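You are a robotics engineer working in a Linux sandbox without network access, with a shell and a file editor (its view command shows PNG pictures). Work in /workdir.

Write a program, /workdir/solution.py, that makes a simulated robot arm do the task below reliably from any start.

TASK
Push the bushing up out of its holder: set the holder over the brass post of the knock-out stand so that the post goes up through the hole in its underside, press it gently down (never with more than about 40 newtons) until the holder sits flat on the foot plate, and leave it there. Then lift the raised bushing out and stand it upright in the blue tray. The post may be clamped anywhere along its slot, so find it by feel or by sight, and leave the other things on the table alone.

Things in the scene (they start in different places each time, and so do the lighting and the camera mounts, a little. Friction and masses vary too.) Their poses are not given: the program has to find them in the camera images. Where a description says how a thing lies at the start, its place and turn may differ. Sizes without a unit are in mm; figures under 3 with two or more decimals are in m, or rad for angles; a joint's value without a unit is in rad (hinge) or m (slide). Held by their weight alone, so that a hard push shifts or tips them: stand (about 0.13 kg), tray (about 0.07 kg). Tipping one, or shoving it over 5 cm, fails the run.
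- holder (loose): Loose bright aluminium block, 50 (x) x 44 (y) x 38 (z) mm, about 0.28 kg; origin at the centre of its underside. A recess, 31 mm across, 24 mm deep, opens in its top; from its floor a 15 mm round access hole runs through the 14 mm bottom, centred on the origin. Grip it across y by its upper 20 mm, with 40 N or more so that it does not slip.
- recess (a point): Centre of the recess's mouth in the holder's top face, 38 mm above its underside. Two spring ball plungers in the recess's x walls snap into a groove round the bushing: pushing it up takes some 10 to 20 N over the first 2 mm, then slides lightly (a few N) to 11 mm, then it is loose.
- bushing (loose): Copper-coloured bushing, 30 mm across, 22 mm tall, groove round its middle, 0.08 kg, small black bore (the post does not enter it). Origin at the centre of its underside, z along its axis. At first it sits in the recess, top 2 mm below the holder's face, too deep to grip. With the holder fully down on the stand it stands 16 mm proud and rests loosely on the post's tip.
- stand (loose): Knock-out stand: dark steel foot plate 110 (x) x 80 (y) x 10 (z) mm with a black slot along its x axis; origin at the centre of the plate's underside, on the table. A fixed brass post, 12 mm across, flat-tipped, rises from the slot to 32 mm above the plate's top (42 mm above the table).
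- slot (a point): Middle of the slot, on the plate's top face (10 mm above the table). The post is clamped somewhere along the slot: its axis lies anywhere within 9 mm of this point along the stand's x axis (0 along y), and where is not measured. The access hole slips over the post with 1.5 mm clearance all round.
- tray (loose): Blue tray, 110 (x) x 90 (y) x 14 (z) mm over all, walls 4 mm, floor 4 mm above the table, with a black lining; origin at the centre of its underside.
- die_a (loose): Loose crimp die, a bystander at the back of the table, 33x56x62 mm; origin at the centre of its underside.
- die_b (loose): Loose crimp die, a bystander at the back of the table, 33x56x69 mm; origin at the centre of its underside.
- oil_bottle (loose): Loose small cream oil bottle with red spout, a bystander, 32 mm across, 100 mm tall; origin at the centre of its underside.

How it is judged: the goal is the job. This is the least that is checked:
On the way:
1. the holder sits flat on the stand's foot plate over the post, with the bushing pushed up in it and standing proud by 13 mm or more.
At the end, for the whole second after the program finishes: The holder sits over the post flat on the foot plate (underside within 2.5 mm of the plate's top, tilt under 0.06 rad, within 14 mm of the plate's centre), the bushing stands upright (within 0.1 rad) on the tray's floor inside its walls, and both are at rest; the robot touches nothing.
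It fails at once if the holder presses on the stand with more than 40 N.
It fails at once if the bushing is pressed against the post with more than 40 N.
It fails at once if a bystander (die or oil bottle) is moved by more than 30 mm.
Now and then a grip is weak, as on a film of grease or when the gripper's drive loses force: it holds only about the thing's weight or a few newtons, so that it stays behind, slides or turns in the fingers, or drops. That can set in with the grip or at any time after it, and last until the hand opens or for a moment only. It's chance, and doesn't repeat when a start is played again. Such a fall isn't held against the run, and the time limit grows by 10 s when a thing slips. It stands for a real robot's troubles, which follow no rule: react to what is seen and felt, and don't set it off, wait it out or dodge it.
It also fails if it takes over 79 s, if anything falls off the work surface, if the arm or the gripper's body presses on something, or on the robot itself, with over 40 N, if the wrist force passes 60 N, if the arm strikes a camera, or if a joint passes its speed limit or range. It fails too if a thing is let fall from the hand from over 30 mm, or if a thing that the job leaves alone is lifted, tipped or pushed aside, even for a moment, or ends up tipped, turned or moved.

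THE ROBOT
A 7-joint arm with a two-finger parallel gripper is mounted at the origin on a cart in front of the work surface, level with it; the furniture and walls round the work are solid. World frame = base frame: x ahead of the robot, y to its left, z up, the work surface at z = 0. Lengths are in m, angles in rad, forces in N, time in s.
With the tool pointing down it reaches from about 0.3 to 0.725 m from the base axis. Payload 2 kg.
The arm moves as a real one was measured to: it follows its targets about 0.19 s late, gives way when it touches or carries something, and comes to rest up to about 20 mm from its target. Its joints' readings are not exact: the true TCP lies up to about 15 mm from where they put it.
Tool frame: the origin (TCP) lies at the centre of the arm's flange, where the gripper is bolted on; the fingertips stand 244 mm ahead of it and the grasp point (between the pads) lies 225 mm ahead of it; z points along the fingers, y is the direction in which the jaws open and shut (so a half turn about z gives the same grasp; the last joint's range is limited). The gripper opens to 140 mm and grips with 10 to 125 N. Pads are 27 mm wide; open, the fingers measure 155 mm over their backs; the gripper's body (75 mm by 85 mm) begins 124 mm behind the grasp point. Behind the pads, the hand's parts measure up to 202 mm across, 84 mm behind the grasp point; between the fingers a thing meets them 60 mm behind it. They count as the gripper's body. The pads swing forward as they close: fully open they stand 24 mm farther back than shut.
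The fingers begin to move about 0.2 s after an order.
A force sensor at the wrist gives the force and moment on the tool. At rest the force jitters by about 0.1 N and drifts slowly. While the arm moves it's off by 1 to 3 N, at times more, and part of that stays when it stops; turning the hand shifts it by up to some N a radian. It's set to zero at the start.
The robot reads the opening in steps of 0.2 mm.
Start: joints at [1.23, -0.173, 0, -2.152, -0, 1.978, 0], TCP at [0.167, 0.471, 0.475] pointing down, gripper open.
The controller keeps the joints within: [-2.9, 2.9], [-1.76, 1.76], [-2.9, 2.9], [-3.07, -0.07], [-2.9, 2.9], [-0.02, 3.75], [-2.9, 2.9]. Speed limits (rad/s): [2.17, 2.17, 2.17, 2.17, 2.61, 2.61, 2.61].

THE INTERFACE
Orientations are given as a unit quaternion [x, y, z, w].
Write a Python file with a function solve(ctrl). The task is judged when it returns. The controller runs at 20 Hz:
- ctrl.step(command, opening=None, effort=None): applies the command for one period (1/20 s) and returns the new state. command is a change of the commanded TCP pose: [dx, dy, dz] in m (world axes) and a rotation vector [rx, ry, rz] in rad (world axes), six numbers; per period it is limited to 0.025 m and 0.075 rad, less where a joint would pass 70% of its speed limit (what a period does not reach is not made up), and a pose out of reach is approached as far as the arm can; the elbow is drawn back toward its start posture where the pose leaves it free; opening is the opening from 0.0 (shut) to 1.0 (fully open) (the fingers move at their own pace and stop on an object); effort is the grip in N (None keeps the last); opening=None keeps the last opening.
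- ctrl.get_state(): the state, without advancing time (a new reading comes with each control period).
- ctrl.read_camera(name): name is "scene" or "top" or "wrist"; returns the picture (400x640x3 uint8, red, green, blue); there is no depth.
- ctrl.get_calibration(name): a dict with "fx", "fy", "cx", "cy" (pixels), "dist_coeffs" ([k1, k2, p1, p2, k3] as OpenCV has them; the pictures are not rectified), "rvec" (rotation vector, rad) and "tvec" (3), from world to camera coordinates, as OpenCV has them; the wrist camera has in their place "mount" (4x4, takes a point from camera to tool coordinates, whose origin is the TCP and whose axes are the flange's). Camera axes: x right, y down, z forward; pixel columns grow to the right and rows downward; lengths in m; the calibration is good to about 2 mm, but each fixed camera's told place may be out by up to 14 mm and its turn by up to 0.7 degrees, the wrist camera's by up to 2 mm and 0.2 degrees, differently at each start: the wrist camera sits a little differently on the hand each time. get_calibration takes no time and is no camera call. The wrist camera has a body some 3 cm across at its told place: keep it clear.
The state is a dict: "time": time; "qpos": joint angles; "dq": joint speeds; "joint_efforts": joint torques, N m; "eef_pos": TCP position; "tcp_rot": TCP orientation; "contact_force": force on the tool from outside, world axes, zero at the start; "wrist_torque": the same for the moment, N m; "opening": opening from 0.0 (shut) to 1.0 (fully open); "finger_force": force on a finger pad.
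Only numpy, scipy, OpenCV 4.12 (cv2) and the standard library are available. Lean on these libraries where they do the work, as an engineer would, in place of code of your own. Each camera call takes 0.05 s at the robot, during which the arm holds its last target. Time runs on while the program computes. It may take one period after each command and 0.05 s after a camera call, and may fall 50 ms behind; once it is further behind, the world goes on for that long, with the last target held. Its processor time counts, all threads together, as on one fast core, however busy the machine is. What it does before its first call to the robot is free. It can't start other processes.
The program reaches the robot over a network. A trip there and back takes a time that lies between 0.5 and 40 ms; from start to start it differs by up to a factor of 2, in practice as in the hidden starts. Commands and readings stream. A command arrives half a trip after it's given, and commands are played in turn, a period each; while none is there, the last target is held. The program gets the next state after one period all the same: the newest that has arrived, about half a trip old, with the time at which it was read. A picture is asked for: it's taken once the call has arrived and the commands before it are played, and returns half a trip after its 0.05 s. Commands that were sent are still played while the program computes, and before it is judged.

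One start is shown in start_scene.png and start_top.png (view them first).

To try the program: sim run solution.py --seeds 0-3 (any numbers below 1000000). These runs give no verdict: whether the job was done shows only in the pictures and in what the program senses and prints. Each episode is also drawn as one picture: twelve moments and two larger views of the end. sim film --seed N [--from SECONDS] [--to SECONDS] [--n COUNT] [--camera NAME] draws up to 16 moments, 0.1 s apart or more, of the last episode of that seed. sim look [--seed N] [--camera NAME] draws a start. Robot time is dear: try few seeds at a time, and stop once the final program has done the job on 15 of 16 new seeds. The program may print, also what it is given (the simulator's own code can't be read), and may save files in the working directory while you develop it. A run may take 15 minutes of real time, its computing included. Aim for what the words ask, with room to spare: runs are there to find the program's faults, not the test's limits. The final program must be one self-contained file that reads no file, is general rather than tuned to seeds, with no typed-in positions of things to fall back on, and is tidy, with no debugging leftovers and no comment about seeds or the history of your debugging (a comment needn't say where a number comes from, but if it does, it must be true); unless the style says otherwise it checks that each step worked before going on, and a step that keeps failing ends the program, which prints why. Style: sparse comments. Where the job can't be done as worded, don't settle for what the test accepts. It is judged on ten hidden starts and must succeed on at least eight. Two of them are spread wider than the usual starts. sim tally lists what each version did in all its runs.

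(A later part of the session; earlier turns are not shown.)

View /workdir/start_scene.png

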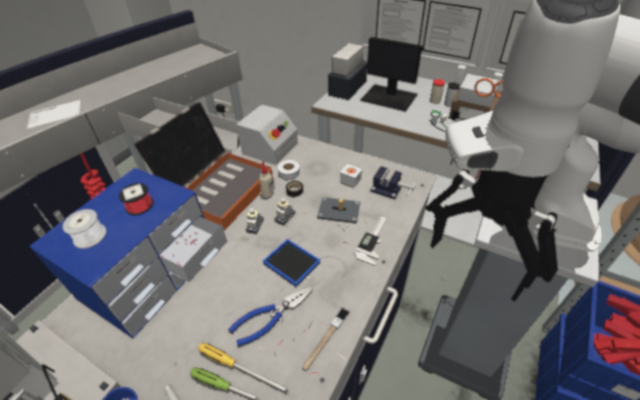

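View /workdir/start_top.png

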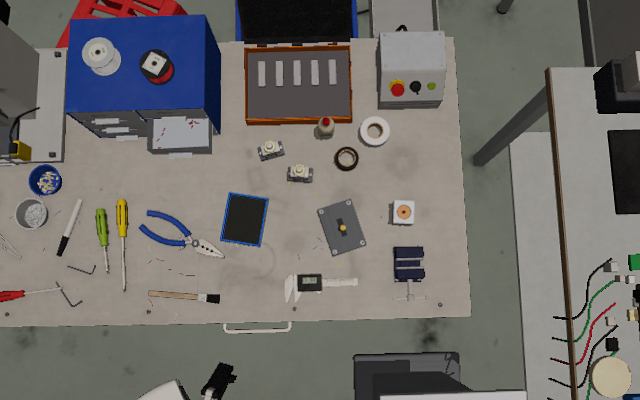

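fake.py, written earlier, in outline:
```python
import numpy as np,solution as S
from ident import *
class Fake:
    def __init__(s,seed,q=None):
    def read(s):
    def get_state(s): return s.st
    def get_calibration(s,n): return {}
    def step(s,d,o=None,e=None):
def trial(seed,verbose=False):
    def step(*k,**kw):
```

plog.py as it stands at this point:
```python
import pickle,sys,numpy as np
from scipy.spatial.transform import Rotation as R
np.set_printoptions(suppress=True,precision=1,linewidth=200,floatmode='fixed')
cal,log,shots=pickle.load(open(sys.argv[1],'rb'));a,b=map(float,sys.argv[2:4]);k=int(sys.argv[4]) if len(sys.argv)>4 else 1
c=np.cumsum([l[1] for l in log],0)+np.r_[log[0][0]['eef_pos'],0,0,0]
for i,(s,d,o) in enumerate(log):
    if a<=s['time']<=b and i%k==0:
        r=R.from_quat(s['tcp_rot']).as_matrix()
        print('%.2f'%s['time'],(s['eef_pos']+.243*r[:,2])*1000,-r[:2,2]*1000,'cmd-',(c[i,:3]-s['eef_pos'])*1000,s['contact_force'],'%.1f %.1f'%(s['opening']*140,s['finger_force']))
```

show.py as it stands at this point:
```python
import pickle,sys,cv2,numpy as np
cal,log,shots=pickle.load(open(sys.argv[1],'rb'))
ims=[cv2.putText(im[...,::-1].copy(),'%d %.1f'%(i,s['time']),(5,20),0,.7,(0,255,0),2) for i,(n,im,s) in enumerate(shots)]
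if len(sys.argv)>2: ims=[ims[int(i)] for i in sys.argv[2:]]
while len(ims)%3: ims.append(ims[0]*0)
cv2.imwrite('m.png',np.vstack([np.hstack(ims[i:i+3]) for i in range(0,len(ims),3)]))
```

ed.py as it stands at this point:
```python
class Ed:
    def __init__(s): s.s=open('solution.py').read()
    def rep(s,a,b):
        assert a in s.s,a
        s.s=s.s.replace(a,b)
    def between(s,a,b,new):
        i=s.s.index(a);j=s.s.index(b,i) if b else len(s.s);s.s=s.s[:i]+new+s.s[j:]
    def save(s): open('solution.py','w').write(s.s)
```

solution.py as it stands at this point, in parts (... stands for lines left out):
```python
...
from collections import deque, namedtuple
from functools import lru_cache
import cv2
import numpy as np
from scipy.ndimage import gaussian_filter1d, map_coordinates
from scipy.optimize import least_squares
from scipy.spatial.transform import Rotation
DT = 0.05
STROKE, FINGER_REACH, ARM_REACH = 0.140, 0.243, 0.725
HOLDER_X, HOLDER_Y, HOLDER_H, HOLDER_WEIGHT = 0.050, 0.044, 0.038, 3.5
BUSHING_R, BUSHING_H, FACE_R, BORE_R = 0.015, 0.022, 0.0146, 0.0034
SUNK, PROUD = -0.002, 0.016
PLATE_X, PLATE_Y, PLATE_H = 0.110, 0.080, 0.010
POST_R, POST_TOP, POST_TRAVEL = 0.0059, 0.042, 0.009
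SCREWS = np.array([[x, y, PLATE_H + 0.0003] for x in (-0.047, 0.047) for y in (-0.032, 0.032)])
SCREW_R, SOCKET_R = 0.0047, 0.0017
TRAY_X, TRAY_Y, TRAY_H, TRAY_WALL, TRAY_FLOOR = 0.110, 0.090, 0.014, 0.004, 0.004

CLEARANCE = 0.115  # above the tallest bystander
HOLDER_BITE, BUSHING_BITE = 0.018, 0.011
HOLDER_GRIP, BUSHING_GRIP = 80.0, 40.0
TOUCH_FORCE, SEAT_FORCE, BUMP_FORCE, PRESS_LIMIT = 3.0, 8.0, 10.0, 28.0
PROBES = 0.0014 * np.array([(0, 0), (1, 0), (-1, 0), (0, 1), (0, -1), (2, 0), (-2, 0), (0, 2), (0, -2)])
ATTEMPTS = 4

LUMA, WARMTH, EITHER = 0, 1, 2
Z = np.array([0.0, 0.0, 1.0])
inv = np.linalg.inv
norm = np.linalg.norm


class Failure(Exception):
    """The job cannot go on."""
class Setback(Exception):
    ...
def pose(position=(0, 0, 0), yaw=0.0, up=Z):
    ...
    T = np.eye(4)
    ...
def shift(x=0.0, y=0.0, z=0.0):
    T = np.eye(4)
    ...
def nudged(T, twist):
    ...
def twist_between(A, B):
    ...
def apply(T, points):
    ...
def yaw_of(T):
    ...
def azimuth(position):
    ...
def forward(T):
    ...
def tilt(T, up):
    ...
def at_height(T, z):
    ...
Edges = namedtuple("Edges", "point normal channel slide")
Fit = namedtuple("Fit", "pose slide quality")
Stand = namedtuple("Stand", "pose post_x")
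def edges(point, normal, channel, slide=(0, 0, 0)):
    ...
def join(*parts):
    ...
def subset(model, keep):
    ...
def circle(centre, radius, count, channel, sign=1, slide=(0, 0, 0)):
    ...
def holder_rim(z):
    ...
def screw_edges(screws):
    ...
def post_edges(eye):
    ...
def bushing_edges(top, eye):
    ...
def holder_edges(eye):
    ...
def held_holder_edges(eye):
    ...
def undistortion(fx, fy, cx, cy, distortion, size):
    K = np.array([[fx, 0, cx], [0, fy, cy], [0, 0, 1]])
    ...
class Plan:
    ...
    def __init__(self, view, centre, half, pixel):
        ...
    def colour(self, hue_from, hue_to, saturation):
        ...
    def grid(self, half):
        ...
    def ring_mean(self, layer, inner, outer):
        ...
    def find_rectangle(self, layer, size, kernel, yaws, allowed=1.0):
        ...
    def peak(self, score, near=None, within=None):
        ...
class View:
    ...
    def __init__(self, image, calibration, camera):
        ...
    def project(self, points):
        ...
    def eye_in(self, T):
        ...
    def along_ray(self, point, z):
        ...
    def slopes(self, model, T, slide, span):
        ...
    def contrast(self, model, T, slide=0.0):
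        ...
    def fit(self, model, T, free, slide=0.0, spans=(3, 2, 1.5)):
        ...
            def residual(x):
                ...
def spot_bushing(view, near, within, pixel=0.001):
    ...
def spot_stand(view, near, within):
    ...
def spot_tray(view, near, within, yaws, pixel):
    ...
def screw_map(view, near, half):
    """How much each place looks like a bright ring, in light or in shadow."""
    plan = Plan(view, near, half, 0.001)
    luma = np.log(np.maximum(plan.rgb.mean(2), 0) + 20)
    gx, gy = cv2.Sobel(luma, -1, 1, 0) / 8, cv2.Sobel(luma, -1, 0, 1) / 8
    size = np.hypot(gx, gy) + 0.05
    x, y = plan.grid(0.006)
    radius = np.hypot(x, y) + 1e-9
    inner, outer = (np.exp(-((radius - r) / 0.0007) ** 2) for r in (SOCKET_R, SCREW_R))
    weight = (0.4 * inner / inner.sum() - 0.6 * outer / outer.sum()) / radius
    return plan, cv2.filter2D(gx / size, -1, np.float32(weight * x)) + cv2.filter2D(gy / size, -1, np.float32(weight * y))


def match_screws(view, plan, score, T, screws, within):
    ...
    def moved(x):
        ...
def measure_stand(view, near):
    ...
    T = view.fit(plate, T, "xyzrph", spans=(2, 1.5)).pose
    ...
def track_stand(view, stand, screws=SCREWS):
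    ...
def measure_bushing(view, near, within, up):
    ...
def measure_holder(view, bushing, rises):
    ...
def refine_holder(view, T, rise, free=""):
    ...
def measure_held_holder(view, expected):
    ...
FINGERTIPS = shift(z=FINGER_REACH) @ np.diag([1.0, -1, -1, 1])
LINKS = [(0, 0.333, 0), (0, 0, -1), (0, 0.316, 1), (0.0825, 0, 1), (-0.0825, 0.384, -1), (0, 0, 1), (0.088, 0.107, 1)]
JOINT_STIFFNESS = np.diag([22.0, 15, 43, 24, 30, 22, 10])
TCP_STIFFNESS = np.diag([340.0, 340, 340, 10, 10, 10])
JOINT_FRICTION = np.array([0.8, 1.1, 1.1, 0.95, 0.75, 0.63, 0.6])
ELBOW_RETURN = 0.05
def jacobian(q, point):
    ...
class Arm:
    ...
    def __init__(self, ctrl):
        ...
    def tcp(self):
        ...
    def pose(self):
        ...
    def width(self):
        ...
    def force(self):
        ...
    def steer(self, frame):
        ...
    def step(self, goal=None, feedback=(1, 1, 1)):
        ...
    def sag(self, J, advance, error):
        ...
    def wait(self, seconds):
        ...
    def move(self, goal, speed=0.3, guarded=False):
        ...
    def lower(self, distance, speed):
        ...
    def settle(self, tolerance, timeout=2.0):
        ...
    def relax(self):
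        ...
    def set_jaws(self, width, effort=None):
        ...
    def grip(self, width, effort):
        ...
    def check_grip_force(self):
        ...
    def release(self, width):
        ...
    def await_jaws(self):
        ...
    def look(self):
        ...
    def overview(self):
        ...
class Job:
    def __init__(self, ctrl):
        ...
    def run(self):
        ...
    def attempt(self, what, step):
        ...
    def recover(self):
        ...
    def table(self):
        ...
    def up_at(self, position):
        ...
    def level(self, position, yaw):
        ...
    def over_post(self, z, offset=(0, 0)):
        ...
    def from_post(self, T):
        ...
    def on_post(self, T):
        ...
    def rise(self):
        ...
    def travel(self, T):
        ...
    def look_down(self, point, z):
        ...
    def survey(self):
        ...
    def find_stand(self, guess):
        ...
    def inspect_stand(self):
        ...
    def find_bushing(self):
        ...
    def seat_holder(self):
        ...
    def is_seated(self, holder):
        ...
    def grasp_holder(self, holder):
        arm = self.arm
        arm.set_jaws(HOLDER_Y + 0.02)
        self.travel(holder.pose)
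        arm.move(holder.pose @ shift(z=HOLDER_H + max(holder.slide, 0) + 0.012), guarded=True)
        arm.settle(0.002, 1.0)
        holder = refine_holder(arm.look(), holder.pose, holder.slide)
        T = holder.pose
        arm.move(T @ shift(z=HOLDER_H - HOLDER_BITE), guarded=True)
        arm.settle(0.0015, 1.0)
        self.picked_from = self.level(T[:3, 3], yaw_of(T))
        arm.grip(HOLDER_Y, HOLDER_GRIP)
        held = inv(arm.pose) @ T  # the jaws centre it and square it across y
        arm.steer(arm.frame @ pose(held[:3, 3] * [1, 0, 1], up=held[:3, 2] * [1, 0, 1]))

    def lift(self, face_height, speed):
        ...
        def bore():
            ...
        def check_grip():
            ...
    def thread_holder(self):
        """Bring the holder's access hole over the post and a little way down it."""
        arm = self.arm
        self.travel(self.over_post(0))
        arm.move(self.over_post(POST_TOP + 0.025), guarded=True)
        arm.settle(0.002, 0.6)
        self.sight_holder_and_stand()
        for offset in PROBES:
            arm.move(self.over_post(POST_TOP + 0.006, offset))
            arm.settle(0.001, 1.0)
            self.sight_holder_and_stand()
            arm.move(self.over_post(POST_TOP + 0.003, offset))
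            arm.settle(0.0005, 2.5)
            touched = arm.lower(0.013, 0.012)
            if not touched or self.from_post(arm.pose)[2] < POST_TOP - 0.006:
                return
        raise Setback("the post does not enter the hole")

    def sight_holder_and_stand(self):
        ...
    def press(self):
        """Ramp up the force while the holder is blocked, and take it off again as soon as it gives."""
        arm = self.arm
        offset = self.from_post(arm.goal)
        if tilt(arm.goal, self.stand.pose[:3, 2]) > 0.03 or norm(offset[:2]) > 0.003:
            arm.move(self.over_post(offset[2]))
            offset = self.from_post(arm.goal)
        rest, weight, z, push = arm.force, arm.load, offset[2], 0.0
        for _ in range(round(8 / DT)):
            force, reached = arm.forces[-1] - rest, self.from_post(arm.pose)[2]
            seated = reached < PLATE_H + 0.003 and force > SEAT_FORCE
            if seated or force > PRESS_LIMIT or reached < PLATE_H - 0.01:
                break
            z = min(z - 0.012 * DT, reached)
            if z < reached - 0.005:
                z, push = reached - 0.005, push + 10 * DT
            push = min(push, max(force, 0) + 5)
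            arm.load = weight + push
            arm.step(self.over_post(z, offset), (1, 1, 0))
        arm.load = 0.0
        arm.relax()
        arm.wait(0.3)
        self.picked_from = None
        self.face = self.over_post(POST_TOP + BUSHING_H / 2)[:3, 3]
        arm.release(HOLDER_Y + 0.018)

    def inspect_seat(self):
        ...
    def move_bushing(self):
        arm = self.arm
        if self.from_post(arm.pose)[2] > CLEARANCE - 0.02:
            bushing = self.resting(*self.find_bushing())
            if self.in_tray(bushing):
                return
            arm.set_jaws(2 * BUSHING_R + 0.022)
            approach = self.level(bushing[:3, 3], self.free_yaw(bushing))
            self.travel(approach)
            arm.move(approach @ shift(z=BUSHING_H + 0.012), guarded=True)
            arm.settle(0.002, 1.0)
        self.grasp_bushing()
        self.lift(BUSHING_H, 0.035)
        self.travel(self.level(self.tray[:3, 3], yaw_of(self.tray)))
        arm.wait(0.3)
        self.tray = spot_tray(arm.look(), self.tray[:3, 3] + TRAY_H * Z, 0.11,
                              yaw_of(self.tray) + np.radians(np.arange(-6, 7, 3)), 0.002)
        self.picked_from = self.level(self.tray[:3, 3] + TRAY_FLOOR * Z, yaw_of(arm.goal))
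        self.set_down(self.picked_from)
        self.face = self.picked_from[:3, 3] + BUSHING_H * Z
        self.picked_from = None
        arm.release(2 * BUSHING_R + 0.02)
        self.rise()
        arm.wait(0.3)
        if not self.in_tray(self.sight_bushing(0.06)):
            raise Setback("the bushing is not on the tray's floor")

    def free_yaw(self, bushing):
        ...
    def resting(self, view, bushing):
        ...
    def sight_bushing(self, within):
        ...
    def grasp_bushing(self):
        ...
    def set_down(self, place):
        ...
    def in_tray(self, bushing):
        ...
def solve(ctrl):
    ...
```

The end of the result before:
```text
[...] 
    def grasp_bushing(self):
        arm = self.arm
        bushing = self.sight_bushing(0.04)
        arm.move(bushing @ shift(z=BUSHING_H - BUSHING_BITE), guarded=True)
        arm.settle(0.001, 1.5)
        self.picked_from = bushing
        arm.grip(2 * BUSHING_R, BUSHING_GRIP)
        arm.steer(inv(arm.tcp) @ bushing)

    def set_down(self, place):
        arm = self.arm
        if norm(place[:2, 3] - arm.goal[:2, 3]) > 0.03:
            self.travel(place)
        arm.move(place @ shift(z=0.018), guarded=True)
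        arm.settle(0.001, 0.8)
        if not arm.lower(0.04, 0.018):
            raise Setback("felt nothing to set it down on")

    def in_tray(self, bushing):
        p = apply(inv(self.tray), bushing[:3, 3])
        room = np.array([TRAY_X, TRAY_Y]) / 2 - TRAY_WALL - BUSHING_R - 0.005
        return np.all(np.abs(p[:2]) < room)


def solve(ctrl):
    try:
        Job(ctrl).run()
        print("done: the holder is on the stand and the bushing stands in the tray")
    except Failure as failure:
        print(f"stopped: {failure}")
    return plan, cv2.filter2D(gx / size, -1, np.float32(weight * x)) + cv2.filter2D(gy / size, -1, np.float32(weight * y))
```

```bash
cd /workdir; cat > inj2.py <<'E'
src=open('/workdir/inj.py').read();exec(src)
_s2=solve
def solve(ctrl):
    k=int(abs(ctrl.get_calibration('top')['tvec'][0])*1e6);J=ns['Job']
    if k in (281627,278899):
        f=J.inspect_stand
        def g(s):
            f(s)
            if k==281627: s.stand=s.stand._replace(post_x=s.stand.post_x+.0032)
            else: s.face=s.face+[0,-.3,0]
        J.inspect_stand=g
    if k==271511:
        p=J.press;n=[0]
        def g(s):
            n[0]+=1;ns['PRESS_LIMIT']=2.5 if n[0]==1 else 28.;p(s)
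        J.press=g
    l=ns['Arm'].lower
    def lo(s,*a):
        r=l(s,*a);print('lower',s.state['time'],r);return r
    ns['Arm'].lower=lo
    _s2(ctrl)
E
cat > plan.txt <<'E'
{281627:('lift',9,0,0),278899:('travel',4,1.3,6),271511:('lift',9,0,0),308441:('travel',4,2.0,6)}
E
sim run inj2.py --seeds 10-13 | grep -v drawn
cat > a9.py <<'E'
from fake import *
import pickle,glob
for f in glob.glob('d/run_*.pkl'):
    cal,log,sh=pickle.load(open(f,'rb'));P=np.array([s['eef_pos']+.243*R.from_quat(s['tcp_rot']).as_matrix()[:,2] for s,_,_ in log]);w=np.array([s['opening'] for s,_,_ in log]);v=np.r_[0,np.linalg.norm(np.diff(P[:,:2],axis=0),axis=1)]/.05
    o=[]
    for lo,hi,b in ((.26,.31,.02),(.17,.22,.011)):
        k=(v>.05)&(w>lo)&(w<hi)&(P[:,2]>.1);o.append(round((P[k,2].min()-b)*1000) if k.any() else None)
    print(o,end='')
print()
for det in (10,20):
  for seed in range(4):
    c=Fake(seed);j=S.Job(c);a=j.arm;j.stand=S.Stand(S.pose([.45+.07*seed,.2,0]),0);a.steer(S.FINGERTIPS@S.shift(z=-.019));a.release=lambda w:0
    a.move(j.over_post(.1));a.move(j.over_post(.04));a.settle(.001)
    def F(z,v): return (min(det,(.028-z)*1e4) if .025<z<.028 else 2.5 if .017<z<=.025 else 0)+(max(0,(.01-z)*2e4-100*v) if z<.01 else 0)
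    c.F=F;j.press();print(det,round(c.peak,1),end=' | ')
E
OMP_NUM_THREADS=1 python3 a9.py
```

```text
seed 10: ran (67.34 s, 0.99 s of it while the program computed)
  peaks (forces smoothed over 0.04 s; joint_speed as a share of its limit): {'wrist_N': 7.52, 'joint_speed': 0.33}
  printed:
    inject lift 9 0 0
    lower 20.0083 True
    lower 25.2333 True
    lower 30.5083 True
    lower 33.3333 True
    lower 38.8167 True
    lower 41.2917 True
    lower 46.625 False
    lower 63.8167 True
    done: the holder is on the stand and the bushing stands in the tray
    d/run_281627.pkl
seed 11: ran (41.12 s, 1.27 s of it while the program computed)
  peaks (forces smoothed over 0.04 s; joint_speed as a share of its limit): {'wrist_N': 6.06, 'joint_speed': 0.4}
  printed:
    inject travel 4 1.3 6
    lower 23.2417 False
    lower 37.6333 True
    done: the holder is on the stand and the bushing stands in the tray
    d/run_278899.pkl
seed 12: ran (48.08 s, 1.54 s of it while the program computed)
  peaks (forces smoothed over 0.04 s; joint_speed as a share of its limit): {'wrist_N': 28.31, 'joint_speed': 0.43}
  printed:
    inject lift 9 0 0
    lower 18.1583 False
    21.0 s: trying to press the holder down on the stand: the holder is not fully down
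    lower 44.6417 True
    done: the holder is on the stand and the bushing stands in the tray
    d/run_271511.pkl
seed 13: ran (40.43 s, 1.06 s of it while the program computed)
  peaks (forces smoothed over 0.04 s; joint_speed as a share of its limit): {'wrist_N': 7.87, 'joint_speed': 0.32}
  printed:
    inject travel 4 2.0 6
    lower 20.2083 False
    lower 36.9 True
    done: the holder is on the stand and the bushing stands in the tray
    d/run_308441.pkl
4 run
[121, 119][120, 119][117, 115][120, 117][120, 120][119, 118][122, 120][122, 121][121, 118][120, 118][120, 119][120, 118][121, 119][121, 121][121, None]
10 15.0 | 10 14.9 | 10 16.7 | 10 18.7 | 20 52.8 | 20 56.7 | 20 59.5 | 20 57.6 |
```

```bash
cd /workdir; python3 - <<'E'
import pickle,numpy as np
cal,log,sh=pickle.load(open('d/run_271511.pkl','rb'));i=np.argmax([abs(s['contact_force'][2]) for s,_,_ in log]);print(log[i][0]['time'])
E
python3 plog.py d/run_271511.pkl 26 30.5 2; python3 show.py d/run_271511.pkl 8 9 10 11 12 13
python3 - <<'E'
from ed import Ed
e=Ed()
e.between("        rest, weight, z, push =","        arm.load = 0.0\n        arm.relax()",'''        rest, weight, z, push, blocked = arm.force, arm.load, offset[2], 0.0, 0
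        for _ in range(round(10 / DT)):
            force, reached = arm.forces[-1] - rest, self.from_post(arm.pose)[2]
            seated = reached < PLATE_H + 0.003 and force > SEAT_FORCE
            if seated or force > PRESS_LIMIT or reached < PLATE_H - 0.01:
                break
            z = min(z - 0.012 * DT, reached)
            if z < reached - 0.005:
                z, push = reached - 0.005, push + 10 * DT
            push = min(push, max(force, 0) + 5, STEADY_PUSH)
            blocked = blocked + 1 if push > STEADY_PUSH - 1 else 0
            pulses, phase = divmod(blocked, Q['per'])
            pulse = min(Q['inc'] * (pulses + 1), Q['max']) if phase >= Q['per'] - Q['n'] else 0
            arm.load = weight + push + pulse
            arm.step(self.over_post(z, offset), (1, 1, 0))
''')
e.rep("ATTEMPTS = 4\n","ATTEMPTS = 4\nSTEADY_PUSH = 7.0\nQ=dict(per=8,inc=3,max=24,n=2)\n")
e.save()
E
cat > a10.py <<'E'
from fake import *
from multiprocessing import Pool
def ev(ch):
  S.STEADY_PUSH=ch.pop('sp',7.);S.Q.update(dict(per=8,inc=3,max=24,n=2));S.Q.update(ch);o=[]
  for det in (6,10,13,16,20):
   r=[]
   for seed in range(4):
    c=Fake(seed);j=S.Job(c);a=j.arm;j.stand=S.Stand(S.pose([.45+.07*seed,.2,0]),0);a.steer(S.FINGERTIPS@S.shift(z=-.019));a.release=lambda w:0
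    a.move(j.over_post(.1));a.move(j.over_post(.04));a.settle(.001)
    def F(z,v): return (min(det,(.028-z)*1e4) if .025<z<.028 else 2.5 if .017<z<=.025 else 0)+(max(0,(.01-z)*2e4-100*v) if z<.01 else 0)
    c.F=F;t=c.t;j.press();r.append((c.peak,c.t-t,a.pose[2,3]*1000))
   o.append(np.max(r,0).round(0))
  return str((S.STEADY_PUSH,dict(S.Q),*o))
print('\n'.join(Pool(4).map(ev,[{},dict(n=3),dict(n=3,inc=2),dict(n=4,inc=2),dict(sp=5.,n=3),dict(sp=5.),dict(sp=5.,n=3,per=7,inc=2.5),dict(sp=4.,n=3,inc=2.5)])))
E
OMP_NUM_THREADS=1 python3 a10.py | sed 's/array//g'
```

View /workdir/m.png

```text
31.8667
26.09 [515.7 181.6 112.0] [-18.1   3.2] cmd- [ -0.2   0.9 -17.7] [0.4 1.2 0.3] 64.1 0.0
26.19 [515.3 181.5 104.5] [-17.6   3.3] cmd- [ -0.1   0.9 -15.8] [0.6 0.4 0.6] 64.1 0.0
26.29 [514.9 181.4  96.8] [-16.5   3.6] cmd- [ -0.1   0.9 -11.3] [0.3 1.1 0.4] 64.1 0.0
26.39 [514.6 181.4  90.2] [-15.2   4.0] cmd- [-0.2  0.8 -5.2] [-0.4  0.8 -0.4] 64.1 0.0
26.49 [514.5 181.3  85.9] [-14.1   4.4] cmd- [2.4 3.3 2.3] [-0.2  0.9 -0.3] 64.1 0.0
26.59 [514.6 181.4  84.6] [-13.8   4.5] cmd- [-1.4  3.5 10.2] [ 0.1  0.7 -0.0] 64.1 0.0
26.69 [514.9 181.5  84.9] [-14.5   4.2] cmd- [-2.3  3.5  9.9] [0.1 0.8 0.4] 64.1 0.0
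26.79 [515.2 181.7  85.4] [-15.5   3.9] cmd- [-2.4  3.6  9.6] [-0.0  0.6  0.1] 64.1 0.0
26.89 [515.4 182.0  86.0] [-16.4   3.5] cmd- [-2.9  3.2  9.5] [-0.2  0.8  0.2] 64.1 0.0
27.12 [515.6 182.5  86.7] [-17.7   3.0] cmd- [-7.1 -1.3  7.2] [-0.2  1.1 -0.0] 64.1 0.0
27.22 [515.7 182.5  87.0] [-18.1   2.9] cmd- [-2.0  0.2 -1.4] [-0.3  1.2 -0.1] 64.1 0.0
27.32 [515.6 182.5  87.0] [-18.1   2.9] cmd- [-0.8  0.7 -7.0] [ 0.2  1.0 -0.0] 64.1 0.0
27.42 [515.2 182.4  85.9] [-17.9   2.9] cmd- [ -0.2   1.4 -11.8] [0.0 1.0 0.6] 64.1 0.0
27.52 [515.1 182.4  82.9] [-18.7   2.6] cmd- [  0.0   2.5 -15.3] [-0.2  0.8  0.6] 64.1 0.0
27.62 [515.0 182.4  77.7] [-18.8   2.5] cmd- [  0.1   3.1 -16.0] [-0.5  0.9  0.1] 64.1 0.0
27.72 [515.0 182.4  71.1] [-18.1   2.7] cmd- [  0.1   3.2 -13.6] [-0.5  0.7 -0.1] 64.1 0.0
27.82 [514.9 182.4  64.3] [-16.9   3.1] cmd- [-0.1  3.3 -8.8] [-0.3  1.0 -0.0] 64.1 0.0
27.92 [515.0 182.4  58.9] [-15.5   3.6] cmd- [ 3.5  7.2 -1.4] [-0.4  0.5  0.1] 64.1 0.0
28.02 [515.1 182.6  55.8] [-14.7   3.9] cmd- [3.3 7.5 3.6] [ 0.2  0.5 -0.3] 64.1 0.0
28.12 [514.9 183.4  55.3] [-14.7   3.9] cmd- [-1.0  4.4 10.0] [-0.2  0.3  0.1] 64.1 0.0
28.22 [515.3 184.5  55.9] [-16.0   3.4] cmd- [-1.1  1.7  8.8] [-0.0  0.9  0.4] 64.1 0.0
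28.32 [515.5 184.8  56.2] [-16.6   3.2] cmd- [-0.1 -0.5  9.2] [0.1 0.5 0.5] 64.1 0.0
28.42 [515.6 184.9  56.2] [-16.7   3.1] cmd- [-4.4 -2.1  7.2] [-0.1  0.6  0.5] 64.1 0.0
28.52 [515.6 184.9  56.4] [-16.9   3.0] cmd- [-5.1 -2.0  6.5] [-0.3  0.7  0.2] 64.1 0.0
28.62 [515.8 184.9  56.7] [-17.5   2.8] cmd- [-5.1 -1.8  6.1] [0.1 0.7 0.2] 60.0 0.0
28.72 [516.1 184.8  56.9] [-19.0   3.0] cmd- [-5.2 -1.6  5.9] [ 0.8  1.3 -2.5] 39.7 81.5
28.82 [514.9 184.4  55.9] [-16.8   3.8] cmd- [-0.0  0.6  7.2] [-0.2  1.0 -1.7] 39.7 81.6
28.92 [514.7 184.3  55.8] [-16.4   3.9] cmd- [ 5.8  2.2 -1.5] [ 0.3  0.8 -3.3] 39.7 81.6
29.02 [514.6 184.3  55.2] [-16.1   4.1] cmd- [ 6.7  2.4 -3.2] [ 0.3  0.7 -0.5] 39.7 81.6
29.12 [514.7 184.3  53.4] [-15.5   4.3] cmd- [ 7.2  1.0 -1.1] [ 0.0  1.4 -0.6] 39.7 81.7
29.22 [514.7 184.3  51.0] [-14.6   4.6] cmd- [7.0 0.8 0.7] [-0.4  0.5 -1.6] 39.7 81.7
29.32 [514.3 184.2  48.3] [-12.5   5.4] cmd- [6.5 0.3 1.4] [ 0.4  1.2 -3.1] 39.7 81.5
29.42 [514.4 184.2  45.9] [-11.9   5.6] cmd- [ 1.8 -1.3 -0.6] [-0.3  1.2 -3.1] 39.7 81.5
29.52 [514.4 184.2  43.7] [-11.2   5.8] cmd- [ 0.8 -1.8 -1.5] [-0.3  0.8 -2.9] 39.7 81.5
29.62 [514.9 184.5  42.3] [-12.5   5.1] cmd- [ 0.7 -1.9 -2.4] [ 0.2  0.8 -0.3] 39.7 81.7
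29.72 [515.2 184.6  42.3] [-13.6   4.6] cmd- [ 0.4 -2.0 -5.4] [-1.1  0.5  1.8] 39.7 81.9
29.82 [515.4 184.7  42.2] [-14.4   4.3] cmd- [ 0.6 -2.3 -6.5] [-1.1  0.3  3.5] 39.7 82.1
29.92 [515.8 184.9  42.2] [-15.7   3.5] cmd- [ 0.6 -2.6 -7.6] [-1.3  0.1  4.1] 39.7 82.2
30.02 [516.0 185.0  42.2] [-16.6   3.2] cmd- [ 0.7 -3.1 -8.5] [-1.2  0.4  4.7] 39.7 82.2
30.12 [516.1 185.1  42.2] [-17.2   2.9] cmd- [-2.9 -5.4 -6.3] [-1.4  0.1  5.5] 39.7 82.3
30.22 [516.3 185.1  42.1] [-17.8   2.7] cmd- [-3.8 -6.3 -6.7] [-1.8  0.4  7.3] 39.7 82.5
30.32 [516.2 185.1  42.1] [-17.8   2.7] cmd- [-4.2 -6.3 -8.7] [-1.6  0.9  7.3] 39.7 82.5
30.42 [516.2 185.0  42.0] [-18.0   2.6] cmd- [ -4.4  -6.7 -10.5] [-1.5  0.5  8.6] 39.7 82.6
(7.0, {'per': 8, 'inc': 3, 'max': 24, 'n': 2}, ([20.,  3., 10.]), ([25.,  4., 11.]), ([23.,  4., 10.]), ([23., 10., 29.]), ([20.,  5., 11.]))
(7.0, {'per': 8, 'inc': 3, 'max': 24, 'n': 3}, ([22.,  3., 11.]), ([36.,  3., 11.]), ([21.,  5., 11.]), ([16.,  5., 11.]), ([34., 10., 28.]))
(7.0, {'per': 8, 'inc': 2, 'max': 24, 'n': 3}, ([19.,  3., 10.]), ([12.,  5., 11.]), ([34.,  4., 11.]), ([16.,  6., 11.]), ([20.,  8., 11.]))
(7.0, {'per': 8, 'inc': 2, 'max': 24, 'n': 4}, ([19.,  3., 10.]), ([30.,  4., 11.]), ([21.,  4., 11.]), ([20.,  5., 11.]), ([41.,  5., 11.]))
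(5.0, {'per': 8, 'inc': 3, 'max': 24, 'n': 3}, ([27.,  3., 11.]), ([36.,  4., 10.]), ([45.,  4., 10.]), ([45.,  4., 10.]), ([29.,  5., 10.]))
(5.0, {'per': 8, 'inc': 3, 'max': 24, 'n': 2}, ([29.,  3., 11.]), ([40.,  4., 10.]), ([38.,  4., 11.]), ([46.,  4., 11.]), ([47.,  5., 11.]))
(5.0, {'per': 7, 'inc': 2.5, 'max': 24, 'n': 3}, ([24.,  3., 10.]), ([34.,  3., 10.]), ([41.,  4., 10.]), ([43.,  4., 10.]), ([39.,  5., 11.]))
(4.0, {'per': 8, 'inc': 2.5, 'max': 24, 'n': 3}, ([29.,  3., 10.]), ([38.,  4., 11.]), ([44.,  4., 11.]), ([46.,  5., 10.]), ([32.,  5., 10.]))
```

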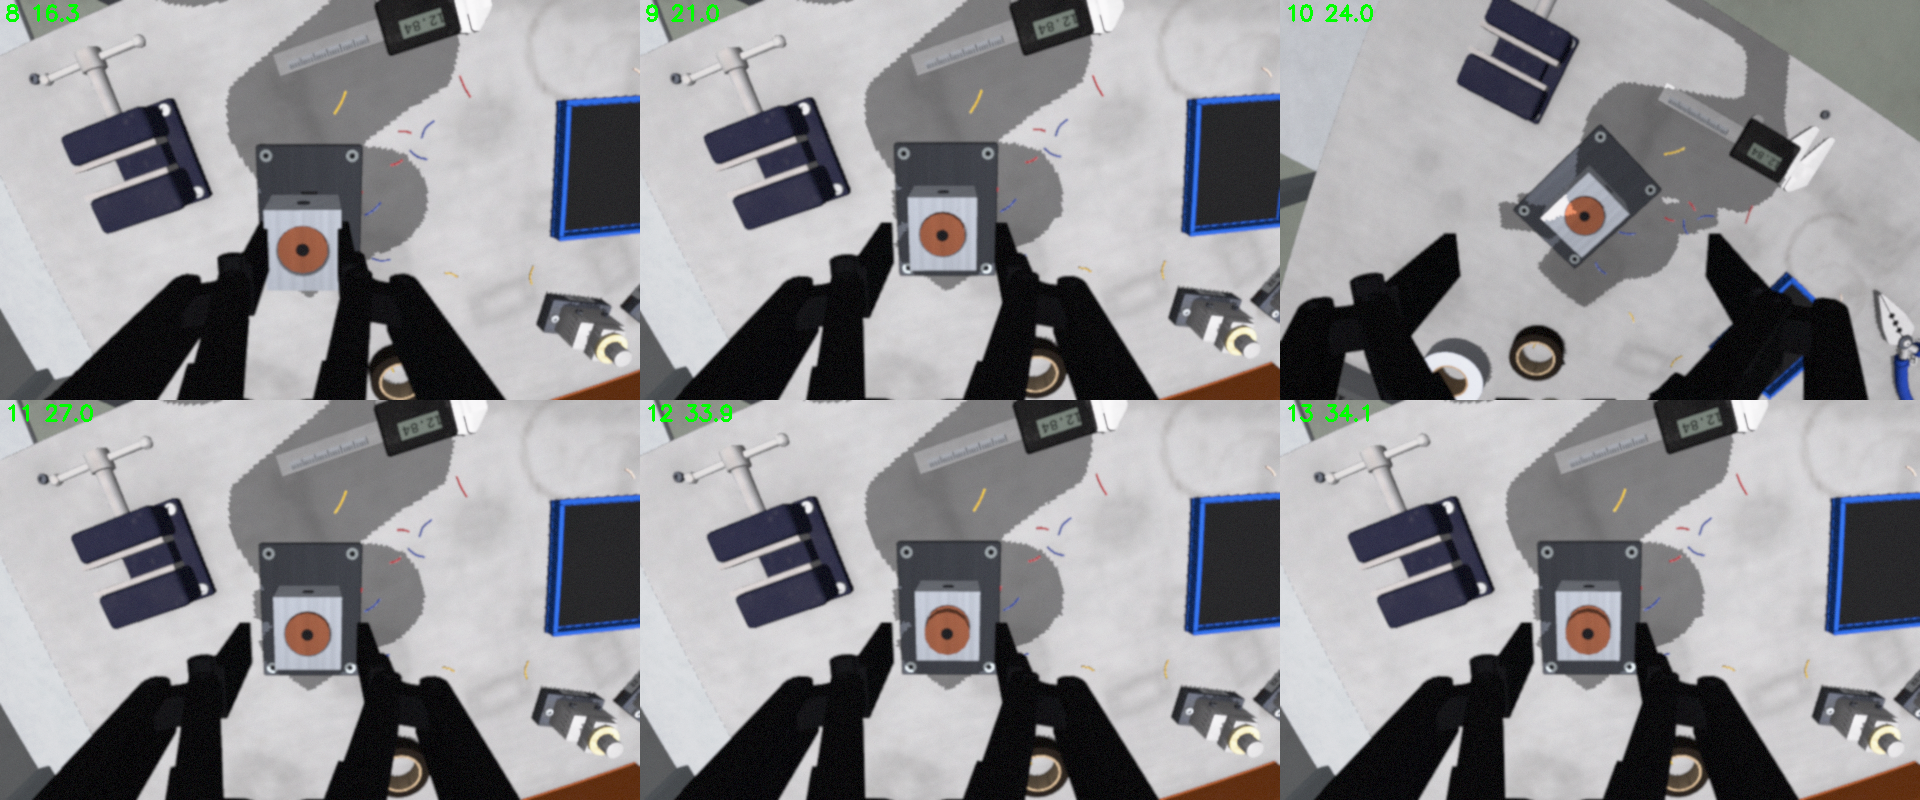

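```bash
cd /workdir; python3 - <<'E'
from ed import Ed
e=Ed()
e.between("        rest, weight, z, push, blocked =","        arm.load = 0.0\n        arm.relax()",'''        rest, weight, z, push, held_up = arm.force, arm.load, offset[2], 0.0, 0
        for _ in range(round(10 / DT)):
            force, reached = arm.forces[-1] - rest, self.from_post(arm.pose)[2]
            snapped = reached < PLATE_H + PROUD / 2
            if force > (SEAT_FORCE if snapped else PRESS_LIMIT) or reached < PLATE_H - 0.01:
                break
            z = min(z - 0.012 * DT, reached)
            blocked = z < reached - 0.005
            if blocked:
                z, push = reached - 0.005, push + 10 * DT
            push = min(push, max(force, 0) + 5, 2 * STEADY_PUSH if snapped else STEADY_PUSH)
            pulse = 0.0
            if blocked and push == STEADY_PUSH and not snapped:
                held_up += 1
                count, phase = divmod(held_up, Q['per'])
                pulse = min(Q['inc'] * (count + 1), Q['max']) if phase >= Q['per'] - Q['n'] else 0.0
            arm.load = weight + push + pulse
            arm.step(self.over_post(z, offset), (1, 1, 0))
''')
e.save()
E
sed -i 's/\[{},dict(n=3).*\])))/[{},dict(inc=2),dict(inc=2,per=6),dict(n=1,inc=5,max=45),dict(sp=8.),dict(sp=8.,inc=2,per=6),dict(sp=9.,inc=2),dict(sp=6.,inc=2)])))/; s/for seed in range(4)/for seed in range(6)/; s/.45+.07\*seed/.45+.05*seed/' a10.py; OMP_NUM_THREADS=1 python3 a10.py | sed 's/array//g'
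```

```text
(7.0, {'per': 8, 'inc': 3, 'max': 24, 'n': 2}, ([15.,  3., 10.]), ([15.,  5., 10.]), ([13.,  5., 10.]), ([16.,  5., 10.]), ([20.,  6., 11.]))
(7.0, {'per': 8, 'inc': 2, 'max': 24, 'n': 2}, ([15.,  3., 10.]), ([13.,  5., 10.]), ([15.,  5., 11.]), ([16.,  6., 11.]), ([20.,  7., 11.]))
(7.0, {'per': 6, 'inc': 2, 'max': 24, 'n': 2}, ([15.,  3., 10.]), ([13.,  4., 11.]), ([13.,  5., 11.]), ([16.,  5., 11.]), ([20.,  6., 10.]))
(7.0, {'per': 8, 'inc': 5, 'max': 45, 'n': 1}, ([15.,  3., 10.]), ([15.,  7., 11.]), ([13., 10., 29.]), ([16., 10., 29.]), ([19., 10., 29.]))
(8.0, {'per': 8, 'inc': 3, 'max': 24, 'n': 2}, ([17.,  3., 10.]), ([18.,  4., 10.]), ([15.,  5., 11.]), ([16.,  5., 12.]), ([20.,  6., 11.]))
(8.0, {'per': 6, 'inc': 2, 'max': 24, 'n': 2}, ([17.,  3., 10.]), ([15.,  4., 10.]), ([16.,  5., 11.]), ([16.,  6., 11.]), ([20.,  6., 11.]))
(9.0, {'per': 8, 'inc': 2, 'max': 24, 'n': 2}, ([16.,  3., 10.]), ([17.,  4., 10.]), ([15.,  5., 11.]), ([17.,  5., 11.]), ([24.,  6., 11.]))
(6.0, {'per': 8, 'inc': 2, 'max': 24, 'n': 2}, ([12.,  4., 10.]), ([13.,  5., 10.]), ([13.,  6., 11.]), ([16.,  6., 11.]), ([20.,  7., 11.]))
```

```bash
cd /workdir; python3 - <<'E'
from ed import Ed
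e=Ed()
e.rep("STEADY_PUSH = 7.0\nQ=dict(per=8,inc=3,max=24,n=2)\n","")
e.rep("PROBES =","STEADY_PUSH, PULSE_STEP, PULSE_MAX = 7.0, 3.0, 24.0\nPROBES =")
e.rep("divmod(held_up, Q['per'])","divmod(held_up, 8)")
e.rep("min(Q['inc'] * (count + 1), Q['max']) if phase >= Q['per'] - Q['n'] else","min(PULSE_STEP * (count + 1), PULSE_MAX) if phase >= 6 else")
e.rep('''        """Ramp up the force while the holder is blocked, and take it off again as soon as it gives."""''','''        """Press until the holder is felt on the plate, and let go.

        Force beyond a light push comes in short pulses: a steady one would wind up
        the soft arm and slam the holder down when the plungers give.
        """''')
e.rep("    return plan, cv2.filter2D(gx / size, -1, np.float32(weight * x)) + cv2.filter2D(gy / size, -1, np.float32(weight * y))","    return plan, sum(cv2.filter2D(g / size, -1, np.float32(weight * d)) for g, d in ((gx, x), (gy, y)))")
e.rep("CLEARANCE = 0.115","CLEARANCE = 0.118")
e.rep("            arm.settle(0.001, 1.0)\n            self.sight","            arm.settle(0.001, 0.7)\n            self.sight")
e.rep("arm.settle(0.0005, 2.5)","arm.settle(0.0005, 2.0)")
e.rep('''        holder = refine_holder(arm.look(), holder.pose, holder.slide)
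        T = holder.pose
''','''        T = refine_holder(arm.look(), holder.pose, holder.slide).pose
''')
e.rep('''        if self.from_post(arm.pose)[2] > CLEARANCE - 0.02:
''','''        if self.from_post(arm.pose)[2] > CLEARANCE - 0.02:  # after a setback
''')
e.save()
E
cat > inj2.py <<'E'
src=open('/workdir/inj.py').read();exec(src)
_s2=solve
def solve(ctrl):
    if int(abs(ctrl.get_calibration('top')['tvec'][0])*1e6)==305600: ns['STEADY_PUSH']=2.
    _s2(ctrl)
E
cat > plan.txt <<'E'
{305600:('travel',3,1.3,6),296698:('travel',3,1.6,6),279266:('travel',2,.9,6)}
E
sim run inj2.py --seeds 14-16 | grep -v drawn; sed -n 355,470p solution.py
```

```text
seed 14: ran (39.28 s, 1.38 s of it while the program computed)
  peaks (forces smoothed over 0.04 s; joint_speed as a share of its limit): {'wrist_N': 7.21, 'joint_speed': 0.41}
  printed:
    inject travel 3 1.3 6
    loosen at 30.7583 [629.7 252.2 376.9]
    31.4 s: trying to stand the bushing in the tray: it slipped out of the fingers
    35.0 s: trying to stand the bushing in the tray: the bushing does not show upright
    36.6 s: trying to stand the bushing in the tray: the bushing does not show upright
    37.9 s: trying to stand the bushing in the tray: the bushing does not show upright
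    stopped: could not stand the bushing in the tray: the bushing does not show upright
    d/run_305600.pkl
seed 15: ran (32.16 s, 1.29 s of it while the program computed)
  peaks (forces smoothed over 0.04 s; joint_speed as a share of its limit): {'wrist_N': 7.31, 'joint_speed': 0.4}
  printed:
    inject travel 3 1.6 6
    loosen at 28.35 [582.8  69.6 376. ]
    29.0 s: trying to stand the bushing in the tray: it slipped out of the fingers
    done: the holder is on the stand and the bushing stands in the tray
    d/run_296698.pkl
seed 16: ran (30.08 s, 1.43 s of it while the program computed)
  peaks (forces smoothed over 0.04 s; joint_speed as a share of its limit): {'wrist_N': 7.37, 'joint_speed': 0.4}
  printed:
    inject travel 2 0.9 6
    loosen at 13.8 [585.8  92.2 390.8]
    14.4 s: trying to press the holder down on the stand: it slipped out of the fingers
    22.4 s: trying to press the holder down on the stand: the bushing does not show upright
    25.8 s: trying to press the holder down on the stand: the bushing does not show upright
    28.7 s: trying to press the holder down on the stand: the bushing does not show upright
    stopped: could not press the holder down on the stand: the bushing does not show upright
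    d/run_279266.pkl
3 run
    plate = screw_edges(screws)
    T = view.fit(plate, T, "xyzrph", spans=(2, 1.5)).pose
    post = post_edges(view.eye_in(T))
    post_x = max(np.linspace(-POST_TRAVEL, POST_TRAVEL, 19), key=lambda x: view.contrast(post, T, x))
    fit = view.fit(join(plate, post), T, "xyzrphs", post_x, (2, 1.5))
    post_quality = view.fit(post, fit.pose, "s", fit.slide, (1.5,)).quality
    if len(screws) < 4 or fit.quality < 0.6 or post_quality < 0.4 or tilt(fit.pose, Z) > 0.07:
        raise Setback("the stand and its post do not show clearly")
    return Stand(fit.pose, fit.slide)


def track_stand(view, stand, screws=SCREWS):
    """Update the stand's pose from its screws while the post is hidden."""
    plan, score = screw_map(view, apply(stand.pose, PLATE_H * Z), 0.09)
    screws, T = match_screws(view, plan, score, stand.pose, screws, 0.015)
    fit = view.fit(screw_edges(screws), T, "xyzh", spans=(2, 1.5))
    if fit.quality < 0.5 or abs(fit.pose[2, 3] - stand.pose[2, 3]) > 0.012:
        raise Setback("lost sight of the stand")
    return Stand(fit.pose, stand.post_x)


def measure_bushing(view, near, within, up):
    """Pose of the upright bushing whose face is about `near`."""
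    start = pose(spot_bushing(view, near, within), up=up) @ shift(z=-BUSHING_H)
    model = bushing_edges(BUSHING_H, view.eye_in(start))
    fit = view.fit(model, start, "xyz")
    if fit.quality < 0.5:
        fit = view.fit(model, fit.pose, "xyzrp")
    bore_shows = view.contrast(subset(model, norm(model.point[:, :2], axis=1) < 2 * BORE_R), fit.pose) > 5
    if fit.quality < 0.5 or tilt(fit.pose, up) > 0.45 or not bore_shows:
        raise Setback("the bushing does not show upright")
    return pose(apply(fit.pose, BUSHING_H * Z), up=up) @ shift(z=-BUSHING_H)


def measure_holder(view, bushing, rises):
    """Fit the holder round a measured bushing; the fit's slide is how far that stands proud."""
    rim = holder_rim(HOLDER_H)
    starts = [(forward(bushing @ pose((0, 0, BUSHING_H - rise - HOLDER_H), yaw)), rise)
              for rise in rises for yaw in np.radians(np.arange(0, 180, 3))]
    T, rise = max(starts, key=lambda s: view.contrast(rim, s[0]))
    return refine_holder(view, T, rise, "s" if len(rises) > 1 else "")


def refine_holder(view, T, rise, free=""):
    model = holder_edges(view.eye_in(T))
    fit = view.fit(model, T, "xyzh" + free, rise, (4, 3, 2, 1.5))
    leaning = view.fit(model, fit.pose, "xyzrph" + free, fit.slide, (3, 2, 1.5))
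    if tilt(leaning.pose, T[:3, 2]) > 0.08 and leaning.quality > fit.quality + 0.1:
        fit = leaning
    if fit.quality < 0.55:
        raise Setback("the holder does not show upright")
    return fit


def measure_held_holder(view, expected):
    """Where the holder is in the fingers, in which it may have slid or turned."""
    model = held_holder_edges(view.eye_in(expected))
    fit = view.fit(model, expected, "xyzp", SUNK)
    if fit.quality < 0.7:
        to_face = (HOLDER_H + SUNK) * Z
        face = spot_bushing(view, apply(expected, to_face), 0.025)
        starts = [nudged(expected, np.r_[view.along_ray(face, face[2] + dz) - expected[:3, 3], pitch * expected[:3, 1]])
                  @ shift(*-to_face) for dz in np.arange(-0.018, 0.013, 0.003) for pitch in np.arange(-0.5, 0.51, 0.05)]
        start = max(starts, key=lambda T: view.contrast(model, T, SUNK))
        fit = max(fit, view.fit(model, start, "xyzp", SUNK), key=lambda f: f.quality)
    if fit.quality < 0.55 or tilt(fit.pose, expected[:3, 2]) > 0.35:
        raise Setback("the holder has shifted in the fingers")
    return fit.pose


# --------------------------------------------------------------------- arm

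FINGERTIPS = shift(z=FINGER_REACH) @ np.diag([1.0, -1, -1, 1])
LINKS = [(0, 0.333, 0), (0, 0, -1), (0, 0.316, 1), (0.0825, 0, 1), (-0.0825, 0.384, -1), (0, 0, 1), (0.088, 0.107, 1)]
JOINT_STIFFNESS = np.diag([22.0, 15, 43, 24, 30, 22, 10])
TCP_STIFFNESS = np.diag([340.0, 340, 340, 10, 10, 10])
JOINT_FRICTION = np.array([0.8, 1.1, 1.1, 0.95, 0.75, 0.63, 0.6])
ELBOW_RETURN = 0.05


def jacobian(q, point):
    T, columns = np.eye(4), []
    for (a, d, twist), angle in zip(LINKS, q):
        T = nudged(T, np.r_[a * T[:3, 0], twist * np.pi / 2 * T[:3, 0]])
        T = nudged(T, np.r_[d * T[:3, 2], angle * T[:3, 2]])
        columns.append((T[:3, 2], T[:3, 3]))
    axes, origins = np.moveaxis(columns, 1, 0)
    return np.vstack([np.cross(axes, point - origins).T, axes.T])


class Arm:
    """Steers one frame fixed to the hand (z up): the fingertips or a held thing.

    The joints are soft and sticky, so the remaining error is fed back.
    """

    def __init__(self, ctrl):
        self.ctrl = ctrl
        self.state = ctrl.get_state()
        self.calibration = ctrl.get_calibration("wrist")
        self.frame = FINGERTIPS
        self.command = self.tcp
        self.goal = self.expected = self.pose
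        self.in_transit = deque([self.goal] * 2, maxlen=2)
        self.bias = np.zeros(6)
        self.drag = np.zeros(7)
        self.load = 0.0
        self.forces = deque([0.0], maxlen=3)
        self.jaws = (None, None)
        self.held_width = None
        self.empty_force = 0.0

    @property
    def tcp(self):
        T = shift(*self.state["eef_pos"])
        T[:3, :3] = Rotation.from_quat(self.state["tcp_rot"]).as_matrix()
```

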